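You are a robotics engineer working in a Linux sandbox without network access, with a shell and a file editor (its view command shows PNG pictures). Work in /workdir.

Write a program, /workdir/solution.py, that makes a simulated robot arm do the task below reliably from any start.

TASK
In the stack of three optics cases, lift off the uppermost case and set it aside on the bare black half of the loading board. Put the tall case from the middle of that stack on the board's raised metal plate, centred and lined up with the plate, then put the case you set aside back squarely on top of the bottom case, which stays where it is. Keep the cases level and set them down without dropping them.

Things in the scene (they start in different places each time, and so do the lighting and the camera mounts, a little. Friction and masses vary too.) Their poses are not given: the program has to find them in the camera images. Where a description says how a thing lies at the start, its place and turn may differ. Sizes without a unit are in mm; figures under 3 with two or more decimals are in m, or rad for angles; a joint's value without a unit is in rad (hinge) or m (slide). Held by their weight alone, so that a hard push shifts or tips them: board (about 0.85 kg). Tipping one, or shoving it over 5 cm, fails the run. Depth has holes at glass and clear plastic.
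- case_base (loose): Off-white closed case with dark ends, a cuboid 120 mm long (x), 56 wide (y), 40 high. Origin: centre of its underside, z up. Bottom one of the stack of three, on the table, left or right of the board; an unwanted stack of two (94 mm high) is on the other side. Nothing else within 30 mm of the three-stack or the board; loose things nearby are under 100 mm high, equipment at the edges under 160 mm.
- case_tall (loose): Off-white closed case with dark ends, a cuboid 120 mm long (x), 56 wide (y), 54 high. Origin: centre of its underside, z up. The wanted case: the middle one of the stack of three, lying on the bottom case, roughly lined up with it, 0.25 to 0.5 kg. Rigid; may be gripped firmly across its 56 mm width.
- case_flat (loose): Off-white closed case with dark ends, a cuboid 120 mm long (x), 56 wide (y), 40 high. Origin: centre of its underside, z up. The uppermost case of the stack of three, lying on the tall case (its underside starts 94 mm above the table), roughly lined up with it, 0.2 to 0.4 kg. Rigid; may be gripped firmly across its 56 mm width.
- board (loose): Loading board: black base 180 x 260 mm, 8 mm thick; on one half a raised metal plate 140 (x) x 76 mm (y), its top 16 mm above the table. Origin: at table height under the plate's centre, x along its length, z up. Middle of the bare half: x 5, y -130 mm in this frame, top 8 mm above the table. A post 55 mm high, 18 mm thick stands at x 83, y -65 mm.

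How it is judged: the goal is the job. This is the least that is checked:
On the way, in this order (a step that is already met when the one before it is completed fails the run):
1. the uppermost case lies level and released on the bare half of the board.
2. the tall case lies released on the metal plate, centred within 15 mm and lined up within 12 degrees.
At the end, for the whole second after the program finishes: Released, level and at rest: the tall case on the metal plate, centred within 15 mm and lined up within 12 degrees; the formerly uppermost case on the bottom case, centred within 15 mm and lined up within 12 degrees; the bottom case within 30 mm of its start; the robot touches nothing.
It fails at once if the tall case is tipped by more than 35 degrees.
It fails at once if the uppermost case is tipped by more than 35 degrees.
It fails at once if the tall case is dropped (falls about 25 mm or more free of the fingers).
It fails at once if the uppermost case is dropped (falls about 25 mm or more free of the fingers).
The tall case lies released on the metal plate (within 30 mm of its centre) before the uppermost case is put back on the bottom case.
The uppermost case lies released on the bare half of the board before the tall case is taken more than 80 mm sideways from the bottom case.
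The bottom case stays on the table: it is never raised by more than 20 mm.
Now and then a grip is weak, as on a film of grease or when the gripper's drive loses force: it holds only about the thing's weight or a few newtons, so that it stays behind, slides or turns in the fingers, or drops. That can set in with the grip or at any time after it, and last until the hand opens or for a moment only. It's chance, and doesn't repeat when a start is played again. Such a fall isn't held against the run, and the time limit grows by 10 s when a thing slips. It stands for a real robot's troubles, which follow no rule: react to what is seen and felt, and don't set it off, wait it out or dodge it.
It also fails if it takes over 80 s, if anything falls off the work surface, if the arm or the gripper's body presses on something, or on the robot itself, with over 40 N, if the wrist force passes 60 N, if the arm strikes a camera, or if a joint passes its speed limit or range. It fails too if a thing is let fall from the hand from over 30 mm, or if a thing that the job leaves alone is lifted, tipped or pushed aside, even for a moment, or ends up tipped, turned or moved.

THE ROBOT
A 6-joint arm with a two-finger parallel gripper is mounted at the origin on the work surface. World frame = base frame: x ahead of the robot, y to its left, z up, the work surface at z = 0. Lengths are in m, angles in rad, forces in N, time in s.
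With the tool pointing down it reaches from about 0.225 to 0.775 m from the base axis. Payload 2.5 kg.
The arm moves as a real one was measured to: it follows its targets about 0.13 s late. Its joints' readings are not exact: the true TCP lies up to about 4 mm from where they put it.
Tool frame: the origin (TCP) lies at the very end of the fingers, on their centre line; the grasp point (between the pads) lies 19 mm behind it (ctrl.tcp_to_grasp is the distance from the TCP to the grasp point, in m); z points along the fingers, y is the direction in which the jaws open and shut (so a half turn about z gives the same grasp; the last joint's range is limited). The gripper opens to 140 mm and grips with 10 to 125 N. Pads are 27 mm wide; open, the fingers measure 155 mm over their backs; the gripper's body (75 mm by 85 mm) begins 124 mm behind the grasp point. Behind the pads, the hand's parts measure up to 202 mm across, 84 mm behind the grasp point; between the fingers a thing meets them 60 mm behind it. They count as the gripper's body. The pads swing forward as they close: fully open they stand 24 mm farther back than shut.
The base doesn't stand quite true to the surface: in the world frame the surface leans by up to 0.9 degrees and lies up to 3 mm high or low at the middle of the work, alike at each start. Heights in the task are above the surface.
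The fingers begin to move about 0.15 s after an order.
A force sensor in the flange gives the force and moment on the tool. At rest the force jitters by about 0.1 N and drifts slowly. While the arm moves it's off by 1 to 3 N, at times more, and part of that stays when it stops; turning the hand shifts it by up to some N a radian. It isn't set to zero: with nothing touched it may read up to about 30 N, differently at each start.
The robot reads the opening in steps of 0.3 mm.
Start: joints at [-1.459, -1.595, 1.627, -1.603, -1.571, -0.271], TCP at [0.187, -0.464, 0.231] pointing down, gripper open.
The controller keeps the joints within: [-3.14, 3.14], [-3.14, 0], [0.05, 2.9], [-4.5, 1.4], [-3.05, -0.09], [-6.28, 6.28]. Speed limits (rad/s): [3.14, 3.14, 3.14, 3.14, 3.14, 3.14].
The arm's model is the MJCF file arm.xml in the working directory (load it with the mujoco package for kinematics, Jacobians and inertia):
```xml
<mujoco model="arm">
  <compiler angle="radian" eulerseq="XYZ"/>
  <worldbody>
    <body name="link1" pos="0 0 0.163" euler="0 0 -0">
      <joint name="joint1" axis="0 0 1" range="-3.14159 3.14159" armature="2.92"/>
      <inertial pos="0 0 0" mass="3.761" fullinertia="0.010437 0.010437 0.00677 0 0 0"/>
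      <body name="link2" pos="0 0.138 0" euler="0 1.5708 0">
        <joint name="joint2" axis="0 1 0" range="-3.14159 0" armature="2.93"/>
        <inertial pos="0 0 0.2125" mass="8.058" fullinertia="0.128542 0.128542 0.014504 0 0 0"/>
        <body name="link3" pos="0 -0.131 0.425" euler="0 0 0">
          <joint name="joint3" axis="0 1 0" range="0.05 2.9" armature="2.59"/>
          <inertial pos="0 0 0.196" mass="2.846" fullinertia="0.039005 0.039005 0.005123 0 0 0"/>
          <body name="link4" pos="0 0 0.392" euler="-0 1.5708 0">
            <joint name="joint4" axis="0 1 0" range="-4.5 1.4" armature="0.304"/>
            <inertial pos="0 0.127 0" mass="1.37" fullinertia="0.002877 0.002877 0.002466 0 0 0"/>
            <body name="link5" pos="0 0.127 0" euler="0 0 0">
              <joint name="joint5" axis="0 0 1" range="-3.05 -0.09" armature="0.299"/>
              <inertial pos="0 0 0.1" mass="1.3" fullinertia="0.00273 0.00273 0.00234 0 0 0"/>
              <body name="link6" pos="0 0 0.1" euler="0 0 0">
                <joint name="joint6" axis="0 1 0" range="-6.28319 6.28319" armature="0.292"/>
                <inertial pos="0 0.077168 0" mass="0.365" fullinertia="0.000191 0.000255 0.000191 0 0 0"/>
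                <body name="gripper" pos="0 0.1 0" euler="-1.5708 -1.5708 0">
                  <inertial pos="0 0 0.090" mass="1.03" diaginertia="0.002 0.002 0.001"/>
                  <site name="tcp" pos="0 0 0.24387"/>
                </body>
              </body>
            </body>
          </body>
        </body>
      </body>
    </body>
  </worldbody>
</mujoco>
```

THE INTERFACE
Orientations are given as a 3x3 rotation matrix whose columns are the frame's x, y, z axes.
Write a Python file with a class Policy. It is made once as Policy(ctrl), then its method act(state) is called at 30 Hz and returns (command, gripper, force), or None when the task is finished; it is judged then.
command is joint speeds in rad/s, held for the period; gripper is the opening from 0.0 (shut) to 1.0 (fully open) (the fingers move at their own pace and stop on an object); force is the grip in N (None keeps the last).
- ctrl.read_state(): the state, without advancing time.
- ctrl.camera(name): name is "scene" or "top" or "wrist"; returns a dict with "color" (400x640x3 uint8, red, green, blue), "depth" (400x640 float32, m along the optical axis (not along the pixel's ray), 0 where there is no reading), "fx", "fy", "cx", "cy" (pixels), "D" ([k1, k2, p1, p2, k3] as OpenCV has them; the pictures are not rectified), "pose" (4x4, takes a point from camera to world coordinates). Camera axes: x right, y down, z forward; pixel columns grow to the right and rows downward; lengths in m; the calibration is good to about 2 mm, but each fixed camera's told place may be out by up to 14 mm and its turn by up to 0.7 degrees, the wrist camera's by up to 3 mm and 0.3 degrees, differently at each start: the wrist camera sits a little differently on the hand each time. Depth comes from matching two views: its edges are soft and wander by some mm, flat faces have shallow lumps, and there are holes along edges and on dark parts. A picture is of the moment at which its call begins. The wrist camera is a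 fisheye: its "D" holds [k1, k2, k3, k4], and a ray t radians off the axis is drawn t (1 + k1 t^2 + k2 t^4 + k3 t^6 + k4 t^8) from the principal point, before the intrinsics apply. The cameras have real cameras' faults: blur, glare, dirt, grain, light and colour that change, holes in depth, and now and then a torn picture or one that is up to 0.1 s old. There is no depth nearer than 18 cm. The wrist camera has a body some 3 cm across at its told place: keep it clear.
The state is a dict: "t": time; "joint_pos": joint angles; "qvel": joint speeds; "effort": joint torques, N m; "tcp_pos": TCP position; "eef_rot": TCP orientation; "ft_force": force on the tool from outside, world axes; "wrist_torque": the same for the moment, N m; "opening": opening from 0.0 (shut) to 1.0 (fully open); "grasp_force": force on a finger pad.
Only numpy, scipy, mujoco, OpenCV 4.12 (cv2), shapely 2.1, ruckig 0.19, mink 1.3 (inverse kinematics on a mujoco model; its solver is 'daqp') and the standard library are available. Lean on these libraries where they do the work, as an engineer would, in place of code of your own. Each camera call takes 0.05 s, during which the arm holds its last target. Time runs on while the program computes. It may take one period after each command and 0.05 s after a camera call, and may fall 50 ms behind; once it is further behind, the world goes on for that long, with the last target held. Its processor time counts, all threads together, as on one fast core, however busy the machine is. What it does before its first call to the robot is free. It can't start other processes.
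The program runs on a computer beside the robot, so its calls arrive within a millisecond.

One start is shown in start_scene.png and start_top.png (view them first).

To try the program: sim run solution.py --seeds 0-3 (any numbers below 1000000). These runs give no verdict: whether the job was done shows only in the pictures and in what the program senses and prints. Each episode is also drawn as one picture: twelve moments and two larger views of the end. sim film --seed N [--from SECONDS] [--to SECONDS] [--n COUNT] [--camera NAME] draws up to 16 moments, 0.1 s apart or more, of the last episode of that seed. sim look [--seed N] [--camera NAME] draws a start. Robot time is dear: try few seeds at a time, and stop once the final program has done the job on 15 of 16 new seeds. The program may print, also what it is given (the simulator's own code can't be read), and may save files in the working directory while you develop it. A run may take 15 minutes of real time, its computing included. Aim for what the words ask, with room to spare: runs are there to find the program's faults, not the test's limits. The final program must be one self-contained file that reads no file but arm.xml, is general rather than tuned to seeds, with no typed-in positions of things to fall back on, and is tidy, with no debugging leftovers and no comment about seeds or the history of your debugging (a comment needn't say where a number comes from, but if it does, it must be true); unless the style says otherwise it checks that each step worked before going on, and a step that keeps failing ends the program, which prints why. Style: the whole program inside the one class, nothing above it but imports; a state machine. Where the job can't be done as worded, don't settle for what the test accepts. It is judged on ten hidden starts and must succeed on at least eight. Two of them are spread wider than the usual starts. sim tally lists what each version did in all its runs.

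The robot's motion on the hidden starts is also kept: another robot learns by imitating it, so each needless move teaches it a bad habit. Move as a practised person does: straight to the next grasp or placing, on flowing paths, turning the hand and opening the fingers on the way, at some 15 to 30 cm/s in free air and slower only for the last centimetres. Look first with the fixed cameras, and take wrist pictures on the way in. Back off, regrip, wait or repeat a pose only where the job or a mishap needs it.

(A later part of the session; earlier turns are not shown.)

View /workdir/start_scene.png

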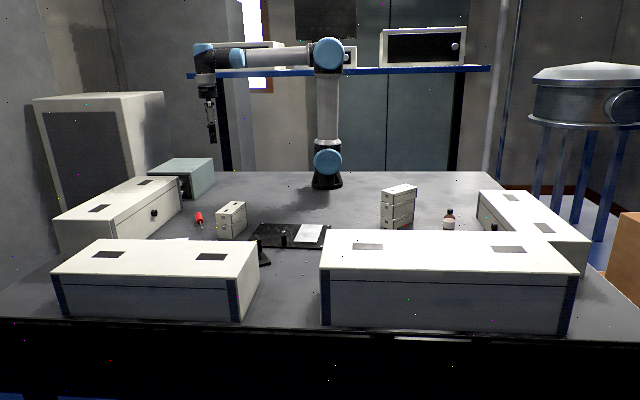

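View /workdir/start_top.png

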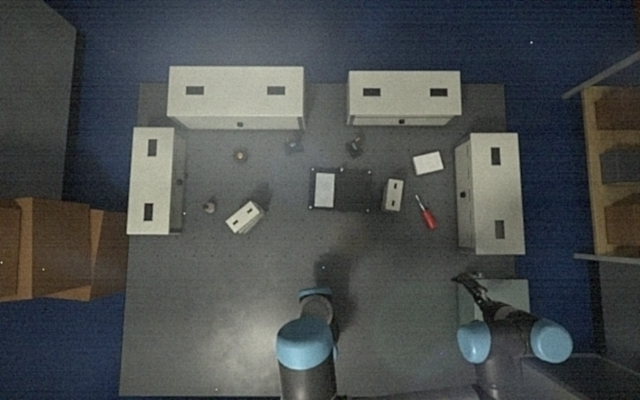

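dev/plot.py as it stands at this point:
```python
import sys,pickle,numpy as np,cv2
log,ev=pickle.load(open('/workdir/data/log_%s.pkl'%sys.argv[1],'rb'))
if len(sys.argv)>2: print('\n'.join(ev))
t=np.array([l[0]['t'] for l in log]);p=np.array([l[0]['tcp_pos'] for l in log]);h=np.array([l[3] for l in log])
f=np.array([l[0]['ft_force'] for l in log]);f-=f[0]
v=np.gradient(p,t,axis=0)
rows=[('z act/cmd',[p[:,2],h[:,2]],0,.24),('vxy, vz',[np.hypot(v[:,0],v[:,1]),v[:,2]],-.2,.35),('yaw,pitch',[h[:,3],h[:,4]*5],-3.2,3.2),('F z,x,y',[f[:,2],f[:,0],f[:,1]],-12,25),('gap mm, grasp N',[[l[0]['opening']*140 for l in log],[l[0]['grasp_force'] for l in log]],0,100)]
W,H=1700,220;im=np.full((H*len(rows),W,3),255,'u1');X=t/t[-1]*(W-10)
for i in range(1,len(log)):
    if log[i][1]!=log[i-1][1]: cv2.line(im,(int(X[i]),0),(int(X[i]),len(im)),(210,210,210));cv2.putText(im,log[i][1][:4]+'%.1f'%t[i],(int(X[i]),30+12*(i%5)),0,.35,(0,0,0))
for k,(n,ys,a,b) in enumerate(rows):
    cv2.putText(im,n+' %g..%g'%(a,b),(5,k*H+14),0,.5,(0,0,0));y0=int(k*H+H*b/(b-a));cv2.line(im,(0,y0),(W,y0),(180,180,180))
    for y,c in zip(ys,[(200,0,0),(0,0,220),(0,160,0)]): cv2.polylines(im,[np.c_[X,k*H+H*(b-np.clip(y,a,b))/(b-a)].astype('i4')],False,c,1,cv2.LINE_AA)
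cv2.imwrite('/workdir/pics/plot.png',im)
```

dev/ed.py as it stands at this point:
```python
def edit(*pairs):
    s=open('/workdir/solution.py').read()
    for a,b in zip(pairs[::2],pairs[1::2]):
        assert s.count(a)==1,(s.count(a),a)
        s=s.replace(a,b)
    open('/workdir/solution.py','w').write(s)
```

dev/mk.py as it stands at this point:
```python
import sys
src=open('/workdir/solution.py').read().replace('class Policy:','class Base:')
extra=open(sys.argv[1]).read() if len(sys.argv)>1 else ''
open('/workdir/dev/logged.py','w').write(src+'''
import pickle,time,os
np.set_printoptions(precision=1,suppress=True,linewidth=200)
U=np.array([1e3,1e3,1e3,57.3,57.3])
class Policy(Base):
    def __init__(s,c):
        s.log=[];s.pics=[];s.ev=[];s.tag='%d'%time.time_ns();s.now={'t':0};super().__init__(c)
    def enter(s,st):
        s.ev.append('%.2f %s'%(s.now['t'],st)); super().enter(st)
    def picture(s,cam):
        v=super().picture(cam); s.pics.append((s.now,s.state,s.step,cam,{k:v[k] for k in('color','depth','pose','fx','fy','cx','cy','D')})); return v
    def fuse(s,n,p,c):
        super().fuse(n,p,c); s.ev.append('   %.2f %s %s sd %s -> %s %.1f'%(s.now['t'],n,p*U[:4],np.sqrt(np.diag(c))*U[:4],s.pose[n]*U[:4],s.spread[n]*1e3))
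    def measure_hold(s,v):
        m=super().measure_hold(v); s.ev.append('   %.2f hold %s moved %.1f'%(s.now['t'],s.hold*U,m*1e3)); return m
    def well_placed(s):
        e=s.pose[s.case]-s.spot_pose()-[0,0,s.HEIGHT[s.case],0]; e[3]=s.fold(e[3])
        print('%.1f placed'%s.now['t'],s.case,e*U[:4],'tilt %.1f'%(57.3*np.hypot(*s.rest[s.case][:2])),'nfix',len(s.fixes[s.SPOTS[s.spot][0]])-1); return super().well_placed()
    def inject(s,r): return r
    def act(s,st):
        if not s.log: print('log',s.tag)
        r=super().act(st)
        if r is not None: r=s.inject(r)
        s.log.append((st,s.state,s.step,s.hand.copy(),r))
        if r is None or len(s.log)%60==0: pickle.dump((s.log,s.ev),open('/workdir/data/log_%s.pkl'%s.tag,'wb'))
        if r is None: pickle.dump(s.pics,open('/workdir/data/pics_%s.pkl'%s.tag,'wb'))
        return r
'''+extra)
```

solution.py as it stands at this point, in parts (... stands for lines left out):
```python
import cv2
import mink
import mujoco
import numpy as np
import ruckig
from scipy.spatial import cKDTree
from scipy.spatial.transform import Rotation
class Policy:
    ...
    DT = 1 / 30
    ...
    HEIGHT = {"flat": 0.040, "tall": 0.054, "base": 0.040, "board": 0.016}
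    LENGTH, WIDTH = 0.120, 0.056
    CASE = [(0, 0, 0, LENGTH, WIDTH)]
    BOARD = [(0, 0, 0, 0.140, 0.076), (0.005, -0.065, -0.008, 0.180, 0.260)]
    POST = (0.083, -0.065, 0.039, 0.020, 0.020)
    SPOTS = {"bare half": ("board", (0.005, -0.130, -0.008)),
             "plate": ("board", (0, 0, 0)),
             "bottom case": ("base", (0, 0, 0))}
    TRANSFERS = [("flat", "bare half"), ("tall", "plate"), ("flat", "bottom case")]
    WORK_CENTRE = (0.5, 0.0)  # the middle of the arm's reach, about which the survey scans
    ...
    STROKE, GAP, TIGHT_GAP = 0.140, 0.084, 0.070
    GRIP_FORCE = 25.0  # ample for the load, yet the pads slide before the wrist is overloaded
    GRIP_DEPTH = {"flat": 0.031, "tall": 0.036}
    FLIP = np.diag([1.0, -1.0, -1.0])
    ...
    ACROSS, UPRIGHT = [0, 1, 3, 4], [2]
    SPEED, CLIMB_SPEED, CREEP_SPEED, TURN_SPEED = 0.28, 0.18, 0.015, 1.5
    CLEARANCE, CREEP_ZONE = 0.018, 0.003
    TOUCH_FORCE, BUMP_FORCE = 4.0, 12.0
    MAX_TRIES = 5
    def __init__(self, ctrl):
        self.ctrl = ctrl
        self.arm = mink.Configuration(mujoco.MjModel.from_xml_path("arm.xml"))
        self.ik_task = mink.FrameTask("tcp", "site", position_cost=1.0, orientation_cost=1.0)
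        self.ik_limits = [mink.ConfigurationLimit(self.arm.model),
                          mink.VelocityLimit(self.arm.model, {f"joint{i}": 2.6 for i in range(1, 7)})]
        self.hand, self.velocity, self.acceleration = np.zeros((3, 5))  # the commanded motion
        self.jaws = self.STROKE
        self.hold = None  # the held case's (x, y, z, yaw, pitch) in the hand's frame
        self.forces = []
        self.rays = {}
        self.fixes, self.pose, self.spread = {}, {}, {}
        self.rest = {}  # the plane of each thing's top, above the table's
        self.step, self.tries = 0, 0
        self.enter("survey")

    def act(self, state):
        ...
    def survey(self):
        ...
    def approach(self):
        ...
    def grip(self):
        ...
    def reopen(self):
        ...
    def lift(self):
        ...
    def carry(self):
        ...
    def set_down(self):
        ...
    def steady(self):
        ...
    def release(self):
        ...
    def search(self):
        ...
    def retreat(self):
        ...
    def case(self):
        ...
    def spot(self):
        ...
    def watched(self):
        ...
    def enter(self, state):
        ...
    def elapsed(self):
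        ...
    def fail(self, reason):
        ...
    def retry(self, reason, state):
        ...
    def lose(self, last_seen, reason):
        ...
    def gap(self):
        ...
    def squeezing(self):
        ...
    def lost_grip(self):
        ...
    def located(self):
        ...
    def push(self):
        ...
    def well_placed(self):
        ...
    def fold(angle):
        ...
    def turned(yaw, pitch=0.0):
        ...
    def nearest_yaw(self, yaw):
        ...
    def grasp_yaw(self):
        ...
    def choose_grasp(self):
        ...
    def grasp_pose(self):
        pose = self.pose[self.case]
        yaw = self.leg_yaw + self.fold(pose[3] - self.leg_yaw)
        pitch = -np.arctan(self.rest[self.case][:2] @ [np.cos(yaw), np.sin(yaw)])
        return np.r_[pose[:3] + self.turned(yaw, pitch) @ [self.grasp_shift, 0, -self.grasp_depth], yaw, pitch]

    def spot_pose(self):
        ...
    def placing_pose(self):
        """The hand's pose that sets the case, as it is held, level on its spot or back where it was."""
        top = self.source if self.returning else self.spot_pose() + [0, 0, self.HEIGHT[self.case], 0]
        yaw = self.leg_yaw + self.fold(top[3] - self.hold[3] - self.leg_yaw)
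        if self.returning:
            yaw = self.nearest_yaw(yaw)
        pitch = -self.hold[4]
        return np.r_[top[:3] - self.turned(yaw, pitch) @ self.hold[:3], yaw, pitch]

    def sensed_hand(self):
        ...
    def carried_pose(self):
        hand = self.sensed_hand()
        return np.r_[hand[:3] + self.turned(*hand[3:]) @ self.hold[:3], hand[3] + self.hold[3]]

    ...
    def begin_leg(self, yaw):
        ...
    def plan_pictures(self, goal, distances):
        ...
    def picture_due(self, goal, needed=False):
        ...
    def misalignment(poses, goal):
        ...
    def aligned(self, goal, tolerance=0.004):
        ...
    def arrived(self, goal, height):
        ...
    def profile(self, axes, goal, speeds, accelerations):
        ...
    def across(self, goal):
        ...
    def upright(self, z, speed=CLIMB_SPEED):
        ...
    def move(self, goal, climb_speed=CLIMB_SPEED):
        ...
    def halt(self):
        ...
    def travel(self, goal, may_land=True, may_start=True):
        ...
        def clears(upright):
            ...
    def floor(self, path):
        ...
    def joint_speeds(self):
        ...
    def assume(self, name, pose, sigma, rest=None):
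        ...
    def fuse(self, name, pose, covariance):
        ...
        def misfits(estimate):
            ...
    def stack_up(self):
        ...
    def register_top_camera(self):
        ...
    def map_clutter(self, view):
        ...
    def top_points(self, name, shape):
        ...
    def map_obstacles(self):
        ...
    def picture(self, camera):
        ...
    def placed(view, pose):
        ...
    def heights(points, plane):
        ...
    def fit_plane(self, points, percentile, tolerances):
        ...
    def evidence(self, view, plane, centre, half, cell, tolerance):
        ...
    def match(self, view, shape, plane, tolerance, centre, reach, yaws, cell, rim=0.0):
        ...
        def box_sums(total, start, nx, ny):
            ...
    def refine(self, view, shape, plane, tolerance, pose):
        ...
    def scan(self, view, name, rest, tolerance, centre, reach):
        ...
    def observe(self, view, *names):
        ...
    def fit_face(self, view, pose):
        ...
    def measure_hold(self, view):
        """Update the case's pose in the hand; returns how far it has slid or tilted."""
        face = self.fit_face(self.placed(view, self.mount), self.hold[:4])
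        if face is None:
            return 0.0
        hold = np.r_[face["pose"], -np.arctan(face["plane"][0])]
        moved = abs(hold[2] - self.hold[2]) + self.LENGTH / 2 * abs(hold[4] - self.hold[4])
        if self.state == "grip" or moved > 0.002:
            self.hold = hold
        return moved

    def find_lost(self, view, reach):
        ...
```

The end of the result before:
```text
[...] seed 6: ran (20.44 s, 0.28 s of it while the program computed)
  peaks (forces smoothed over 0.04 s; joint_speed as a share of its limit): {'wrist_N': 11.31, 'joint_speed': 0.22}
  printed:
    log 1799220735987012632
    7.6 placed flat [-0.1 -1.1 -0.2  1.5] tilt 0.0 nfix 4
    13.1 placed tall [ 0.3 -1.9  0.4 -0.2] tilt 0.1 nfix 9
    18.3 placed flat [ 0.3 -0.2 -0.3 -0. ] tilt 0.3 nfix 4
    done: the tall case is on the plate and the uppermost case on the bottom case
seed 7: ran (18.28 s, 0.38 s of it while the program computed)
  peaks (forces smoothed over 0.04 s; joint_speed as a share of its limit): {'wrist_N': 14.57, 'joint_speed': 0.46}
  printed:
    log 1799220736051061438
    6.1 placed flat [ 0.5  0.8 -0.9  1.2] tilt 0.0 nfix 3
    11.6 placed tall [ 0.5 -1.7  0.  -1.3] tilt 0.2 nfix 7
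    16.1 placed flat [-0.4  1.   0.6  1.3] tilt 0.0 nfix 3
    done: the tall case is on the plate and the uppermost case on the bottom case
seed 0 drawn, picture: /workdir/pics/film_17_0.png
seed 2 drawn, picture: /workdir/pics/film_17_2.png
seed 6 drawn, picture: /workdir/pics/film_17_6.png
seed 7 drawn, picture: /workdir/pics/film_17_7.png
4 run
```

```bash
cd /workdir; python dev/plot.py 1799220735987012632 v | head -40; cp pics/plot.png pics/plot2.png;  python dev/plot.py 1799220736051061438
```

View /workdir/pics/plot2.png

View /workdir/pics/plot.png

View /workdir/pics/film_17_6.png

```text
0.00 survey
   0.00 flat [578.7 184.7 139.5  49. ] sd [20.  20.  20.  19.1] -> [578.7 184.7 139.5  49. ] 20.0
   0.00 board [613.5 -50.1  23.   -2.6] sd [20.  20.  20.  19.1] -> [613.5 -50.1  23.   -2.6] 20.0
   0.00 tall [578.7 184.7  99.5  49. ] sd [8.  8.  8.  7.6] -> [578.7 184.7  99.5  49. ] 8.0
   0.00 base [578.7 184.7  45.5  49. ] sd [8.  8.  8.  7.6] -> [578.7 184.7  45.5  49. ] 8.0
0.00 approach
   2.58 flat [585.6 187.1 136.   51.5] sd [4.2 8.  4.2 2.7] -> [585.3 186.7 136.2  51.4] 7.4
   2.58 board [617.6 -48.1  15.9  -2.6] sd [4.4 7.9 3.2 2. ] -> [617.3 -48.6  16.1  -2.7] 7.8
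   3.06 flat [585.3 188.6 134.9  51.3] sd [3.2 6.6 2.9 2.2] -> [585.2 187.7 135.3  51.3] 4.9
   3.06 board [617.4 -46.6  15.   -2.7] sd [5.6 7.  3.2 1.9] -> [617.3 -47.4  15.5  -2.7] 5.5
   3.44 flat [585.1 189.7 134.4  51.5] sd [3.  4.9 1.9 1.7] -> [585.  188.8 134.8  51.4] 3.4
   3.44 board [617.4 -45.6  14.5  -3.7] sd [6.6 6.2 3.7 2.3] -> [617.5 -46.7  15.2  -2.9] 4.4
   3.44 board [619.8 -46.   18.2  -2.6] sd [7.  7.  7.  6.7] -> [619.8 -46.   18.2  -2.6] 7.0
   3.44 tall [585.  188.8  94.8  51.4] sd [8.  8.  8.  7.6] -> [585.  188.8  94.8  51.4] 8.0
   3.44 base [585.  188.8  40.8  51.4] sd [8.  8.  8.  7.6] -> [585.  188.8  40.8  51.4] 8.0
4.12 grip
   4.42 hold [-0.   0.6 30.6 -1.4  0.1] moved 0.5
4.42 lift
   4.78 hold [-0.   0.6 30.6 -1.4  0.1] moved 0.1
4.78 carry
   5.96 hold [-0.   0.6 30.6 -1.4  0.1] moved 0.1
   5.96 board [618.2 -46.7  15.6  -3.4] sd [1.7 6.1 1.7 1.3] -> [618.3 -46.2  15.7  -3.3] 4.6
   6.28 hold [-0.   0.6 30.6 -1.4  0.1] moved 0.1
   6.28 board [618.3 -46.7  15.9  -3.3] sd [1.7 5.9 2.7 1.1] -> [618.3 -46.5  15.8  -3.3] 3.3
   6.56 hold [-0.   0.6 30.6 -1.4  0.1] moved 0.1
   6.56 board [618.3 -47.   16.2  -3.3] sd [2.6 4.5 4.1 1.4] -> [618.3 -46.9  15.8  -3.4] 2.5
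6.91 set_down
7.31 steady
   7.34 hold [-0.   0.6 30.6 -1.4  0.1] moved 0.4
7.34 release
   7.34 flat [ 615.7 -177.    47.6   -3.4] sd [10.  10.  10.   9.6] -> [ 615.7 -177.    47.6   -3.4] 10.0
   7.62 board [618.3 -46.9  16.7  -3.4] sd [2.6 2.6 2.6 1.5] -> [618.3 -46.8  15.9  -3.4] 1.8
   7.62 flat [ 615.6 -177.9   47.7   -1.8] sd [2.5 2.5 2.5 2.4] -> [ 615.6 -177.9   47.7   -1.8] 2.5
7.62 approach
   8.74 tall [589.1 187.5  95.7  50.5] sd [5.3 6.8 4.1 2.7] -> [587.8 188.5  95.5  50.7] 5.5
   8.74 board [618.3 -46.8  15.7  -3.4] sd [1.3 5.8 1.3 1. ] -> [618.3 -46.8  15.8  -3.4] 1.7
   9.19 tall [588.7 189.   95.2  50.2] sd [3.4 6.2 2.7 2.1] -> [588.4 188.7  95.3  50.4] 4.1
   9.19 board [618.3 -46.8  15.1  -3.4] sd [2.4 6.2 2.2 1.4] -> [618.3 -46.9  15.8  -3.4] 1.6
   9.54 tall [588.4 188.9  94.8  50.3] sd [2.1 5.3 1.7 1.6] -> [588.4 188.8  95.   50.3] 3.2
   9.54 board [616.6 -46.   14.9  -3.3] sd [3.8 6.2 3.3 2. ] -> [618.2 -46.8  15.7  -3.4] 1.5
```

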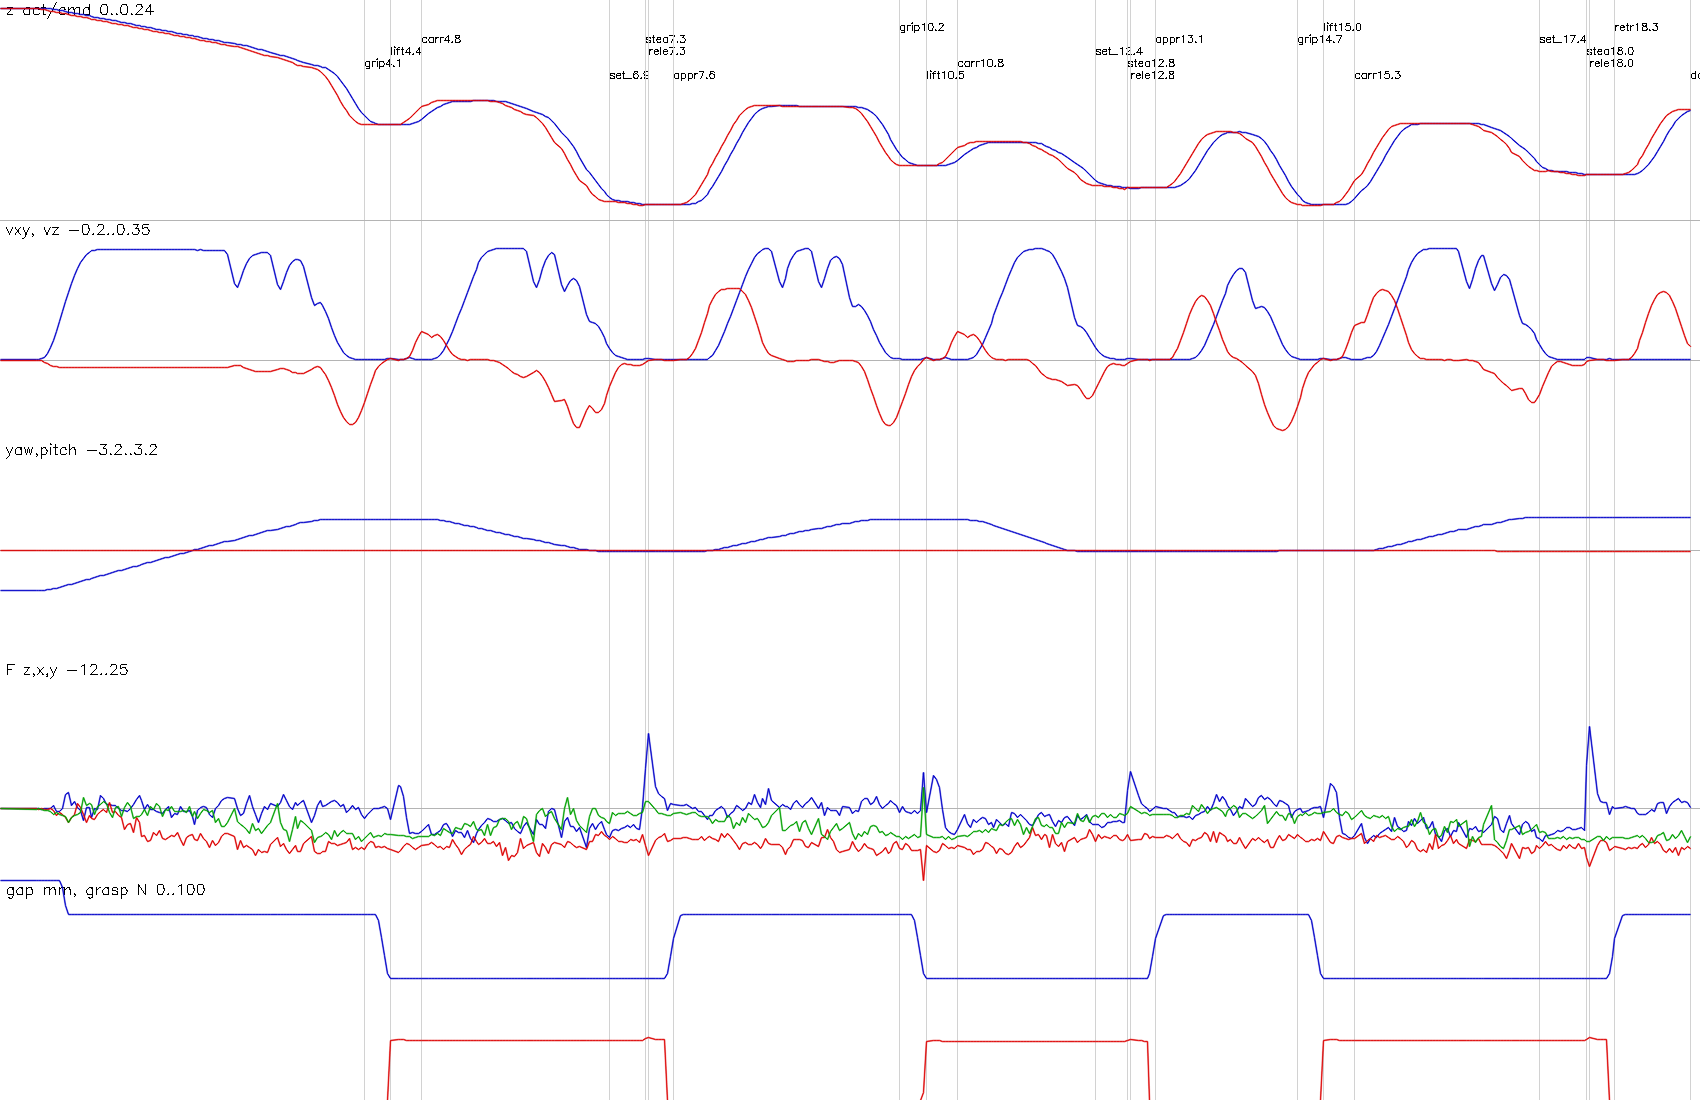

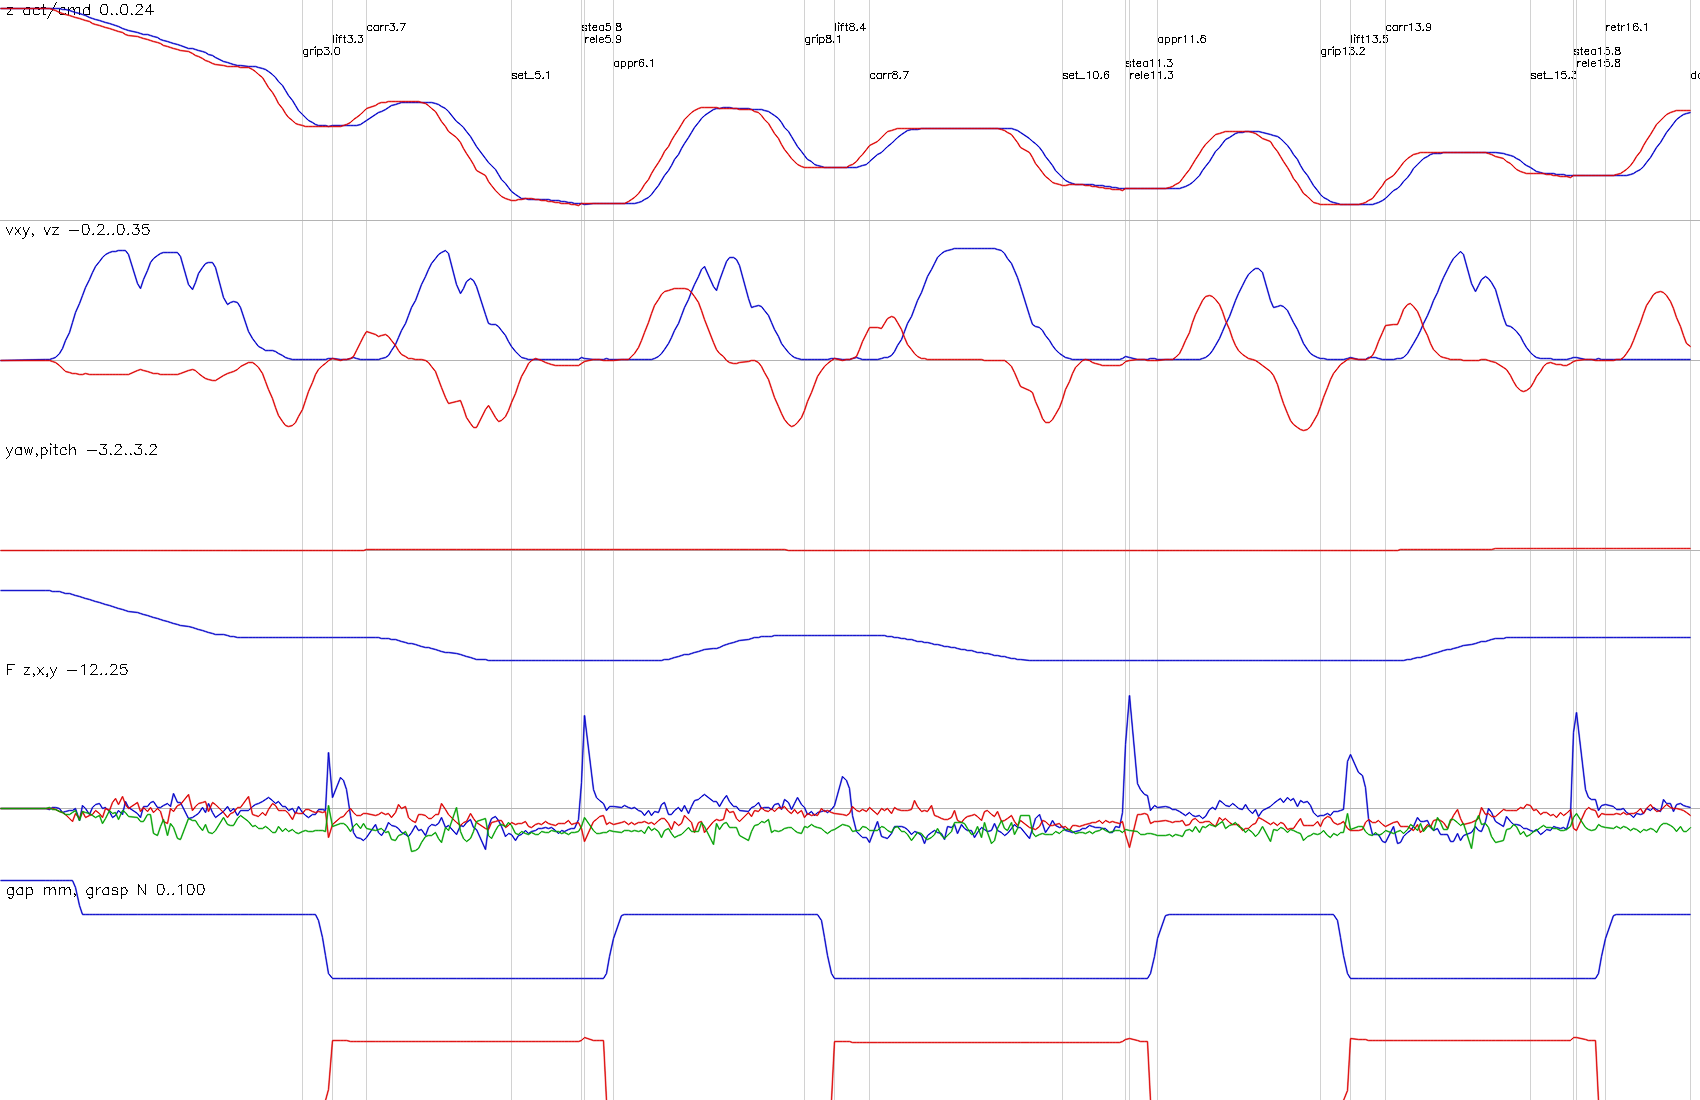

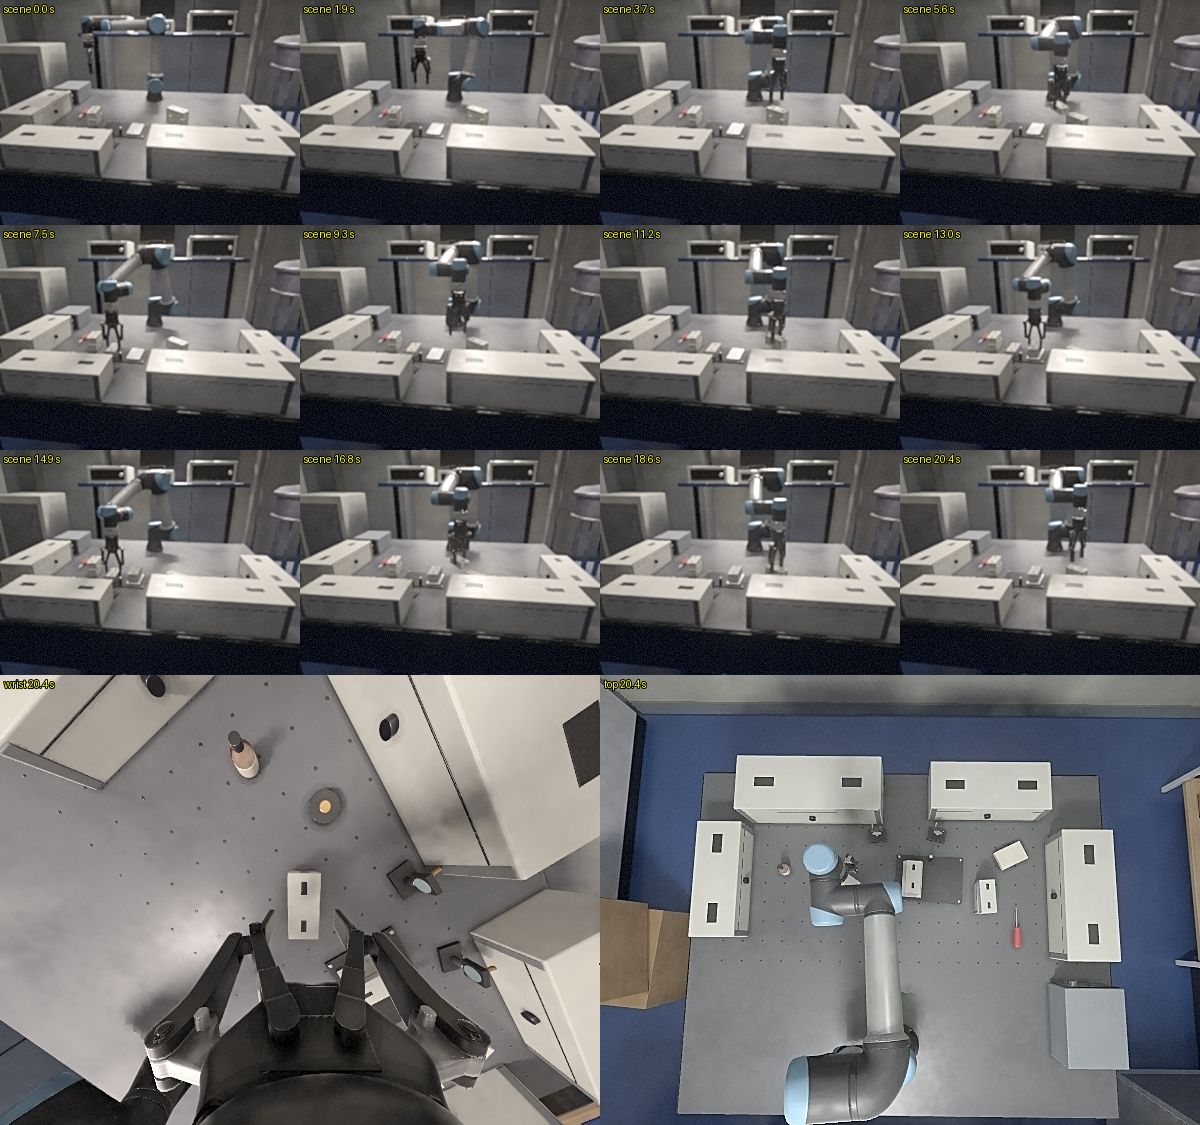

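```bash
cd /workdir; cat > /tmp/e2.py <<'E'
import sys; sys.path.insert(0,'/workdir/dev')
from ed import edit
edit(
'''        hold = np.r_[face["pose"], -np.arctan(face["plane"][0])]
        moved = abs(hold[2] - self.hold[2]) + self.LENGTH / 2 * abs(hold[4] - self.hold[4])
        if self.state == "grip" or moved > 0.002:
            self.hold = hold
        return moved
''','''        hold = np.r_[face["pose"][:3], 0, -np.arctan(face["plane"][0])]  # the pads fix the yaw
        change = abs(hold - self.hold)
        moved = change[2] + self.LENGTH / 2 * change[4]
        if self.state == "grip" or max(moved, *change[:2]) > 0.0015:
            self.hold, self.jaw_centre = hold, hold[1]
        return moved
''',
'''        self.forces = []
''','''        self.jaw_centre = 0.0  # where the wrist camera sees the middle between the pads
        self.forces = []
''',
'''        return np.r_[pose[:3] + self.turned(yaw, pitch) @ [self.grasp_shift, 0, -self.grasp_depth], yaw, pitch]''',
'''        offset = [self.grasp_shift, -self.jaw_centre, -self.grasp_depth]
        return np.r_[pose[:3] + self.turned(yaw, pitch) @ offset, yaw, pitch]''',
'top[3] - self.hold[3] - self.leg_yaw','top[3] - self.leg_yaw',
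'hand[3] + self.hold[3]]','hand[3]]',
)
E
python /tmp/e2.py
cat > dev/inj.py <<'E'
_P=Policy
class Policy(_P):
    plan=None
    def act(s,st):
        if s.plan is None:
            k=int(abs(st['ft_force'][1]))  # differs per start
            rng=np.random.default_rng(int(abs(st['ft_force'][:2]).round().sum())+SALT)
            s.plan={i:(rng.choice(KINDS),rng.uniform(.3,.95)) for i in range(3)}; print(s.plan); s.on=None
        if s.on=='behind' and s.gap_ok(st): st=dict(st,grasp_force=25.)
        return super().act(st)
    def gap_ok(s,st): return st['opening']<.43
    def inject(s,r):
        t=s.now['t']
        if s.on is None and s.step in s.plan:
            kind,f=s.plan[s.step]
            if kind=='behind' and s.state=='lift': s.on=kind
            if kind in('drop','slide') and s.state=='carry':
                g=s.placing_pose()
                if np.linalg.norm(s.hand[:2]-s.leg_start[:2])>f*np.linalg.norm(g[:2]-s.leg_start[:2]): s.on=kind
            if s.on: s.t0=t; del s.plan[s.step]; print('%.1f INJECT'%t,kind)
        if s.on=='behind':
            if r[1]>0 or s.now['tcp_pos'][2]>s.source[2]-.003: s.on=None
            else: return r[0],.407,r[2]
        elif s.on:
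            if t-s.t0>(.25 if s.on=='drop' else .02): s.on=None
            else: return r[0],.42,r[2]
        return r
E
(echo "SALT=0;KINDS=['behind','drop','slide']"; cat dev/inj.py) > /tmp/inj.py; python dev/mk.py /tmp/inj.py; sim run dev/logged.py --seeds 10-13
```

```text
seed 10: ran (26.27 s, 0.36 s of it while the program computed)
  peaks (forces smoothed over 0.04 s; joint_speed as a share of its limit): {'wrist_N': 45.44, 'joint_speed': 0.27}
  printed:
    {0: (np.str_('drop'), 0.5588538944781845), 1: (np.str_('behind'), 0.8809910623204205), 2: (np.str_('slide'), 0.7439530049681815)}
    log 1799220816414672168
    4.2 INJECT drop
    4.8 s: the flat case slipped out; recovering
    10.2 placed flat [ 0.4  0.3 -1.3  0. ] tilt 0.0 nfix 4
    13.3 INJECT behind
    13.6 s: the grip on the tall case is weak; recovering
    18.9 placed tall [ 0.4 -0.4 -0.3 -0.7] tilt 0.1 nfix 7
    22.6 INJECT slide
    23.4 s: the flat case touched something early; recovering
    24.1 placed flat [ 2.4  1.7  0.8 -1.2] tilt 0.0 nfix 3
    done: the tall case is on the plate and the uppermost case on the bottom case
seed 11: stopped at 24.73 s: the program stopped with an error, or used up its computing time (24.73 s, 0.98 s of it while the program computed)
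  peaks (forces smoothed over 0.04 s; joint_speed as a share of its limit): {'wrist_N': 35.59, 'joint_speed': 0.24}
  printed:
    Traceback (most recent call last):
      File "/workdir/dev/logged.py", line 792, in act
        return super().act(st)
               ~~~~~~~~~~~^^^^
      File "/workdir/dev/logged.py", line 780, in act
        if r is None: pickle.dump(s.pics,open('/workdir/data/pics_%s.pkl'%s.tag,'wb'))
                      ~~~~~~~~~~~^^^^^^^^^^^^^^^^^^^^^^^^^^^^^^^^^^^^^^^^^^^^^^^^^^^^^
    OSError: [Errno 27] File too large
    {0: (np.str_('behind'), 0.7169478435708498), 1: (np.str_('slide'), 0.3836187458064635), 2: (np.str_('drop'), 0.7246745888674817)}
    log 1799220816459922781
    4.8 INJECT behind
    5.1 s: the grip on the flat case is weak; recovering
    10.3 placed flat [-0.1  0.1  0.8 -1.3] tilt 0.4 nfix 4
    14.5 INJECT slide
    15.5 s: the tall case touched something early; recovering
    16.2 placed tall [1.3 0.7 0.4 0.7] tilt 0.0 nfix 8
    19.9 INJECT drop
    20.4 s: the flat case slipped out; recovering
    21.6 s: the flat case is not found lying upright; recovering
    22.3 s: the flat case is not found lying upright; recovering
    23.1 s: the flat case is not found lying upright; recovering
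    23.8 s: the flat case is not found lying upright; recovering
    giving up: the flat case is not found lying upright
seed 12: stopped at 27.34 s: the program stopped with an error, or used up its computing time (27.34 s, 0.29 s of it while the program computed)
  peaks (forces smoothed over 0.04 s; joint_speed as a share of its limit): {'wrist_N': 25.21, 'joint_speed': 0.31}
  printed:
    Traceback (most recent call last):
      File "/workdir/dev/logged.py", line 792, in act
        return super().act(st)
               ~~~~~~~~~~~^^^^
      File "/workdir/dev/logged.py", line 780, in act
        if r is None: pickle.dump(s.pics,open('/workdir/data/pics_%s.pkl'%s.tag,'wb'))
                      ~~~~~~~~~~~^^^^^^^^^^^^^^^^^^^^^^^^^^^^^^^^^^^^^^^^^^^^^^^^^^^^^
    OSError: [Errno 27] File too large
    {0: (np.str_('behind'), 0.5789195491327772), 1: (np.str_('behind'), 0.3599774607596399), 2: (np.str_('drop'), 0.8087541420030475)}
    log 1799220816406650463
    3.4 INJECT behind
    3.8 s: the grip on the flat case is weak; recovering
    8.7 placed flat [ 5.7 -0.5 -1.2 -0.3] tilt 0.5 nfix 1
    11.2 INJECT behind
    11.6 s: the grip on the tall case is weak; recovering
    12.1 s: the tall case slipped out; recovering
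    18.5 placed tall [ 1.2 -0.1  0.1 -1.5] tilt 0.5 nfix 2
    22.0 INJECT drop
    22.3 s: the flat case touched something early; recovering
    22.5 s: the flat case slipped out; recovering
    26.5 placed flat [-1.2 -0.7 -0.5 -0.3] tilt 0.1 nfix 1
    done: the tall case is on the plate and the uppermost case on the bottom case
seed 13: ran (24.49 s, 0.31 s of it while the program computed)
  peaks (forces smoothed over 0.04 s; joint_speed as a share of its limit): {'wrist_N': 14.94, 'joint_speed': 0.28}
  printed:
    {0: (np.str_('slide'), 0.46777349860230244), 1: (np.str_('behind'), 0.5637509730837351), 2: (np.str_('behind'), 0.4055061311106184)}
    log 1799220816364314962
    4.8 INJECT slide
    6.6 placed flat [ 0.8 -0.8 -0.3 -0.6] tilt 0.0 nfix 2
    8.9 INJECT behind
    9.3 s: the grip on the tall case is weak; recovering
    14.2 placed tall [ 0.5 -1.7 -0.  -0.1] tilt 0.2 nfix 5
    16.1 INJECT behind
    16.4 s: the grip on the flat case is weak; recovering
    16.8 s: the flat case slipped out; recovering
    22.4 placed flat [-1.  -0.3 -0.6 -0.4] tilt 0.1 nfix 4
    done: the tall case is on the plate and the uppermost case on the bottom case
seed 10 drawn, picture: /workdir/pics/film_21_10.png
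seed 11 drawn, picture: /workdir/pics/film_21_11.png
seed 12 drawn, picture: /workdir/pics/film_21_12.png
seed 13 drawn, picture: /workdir/pics/film_21_13.png
4 run
```

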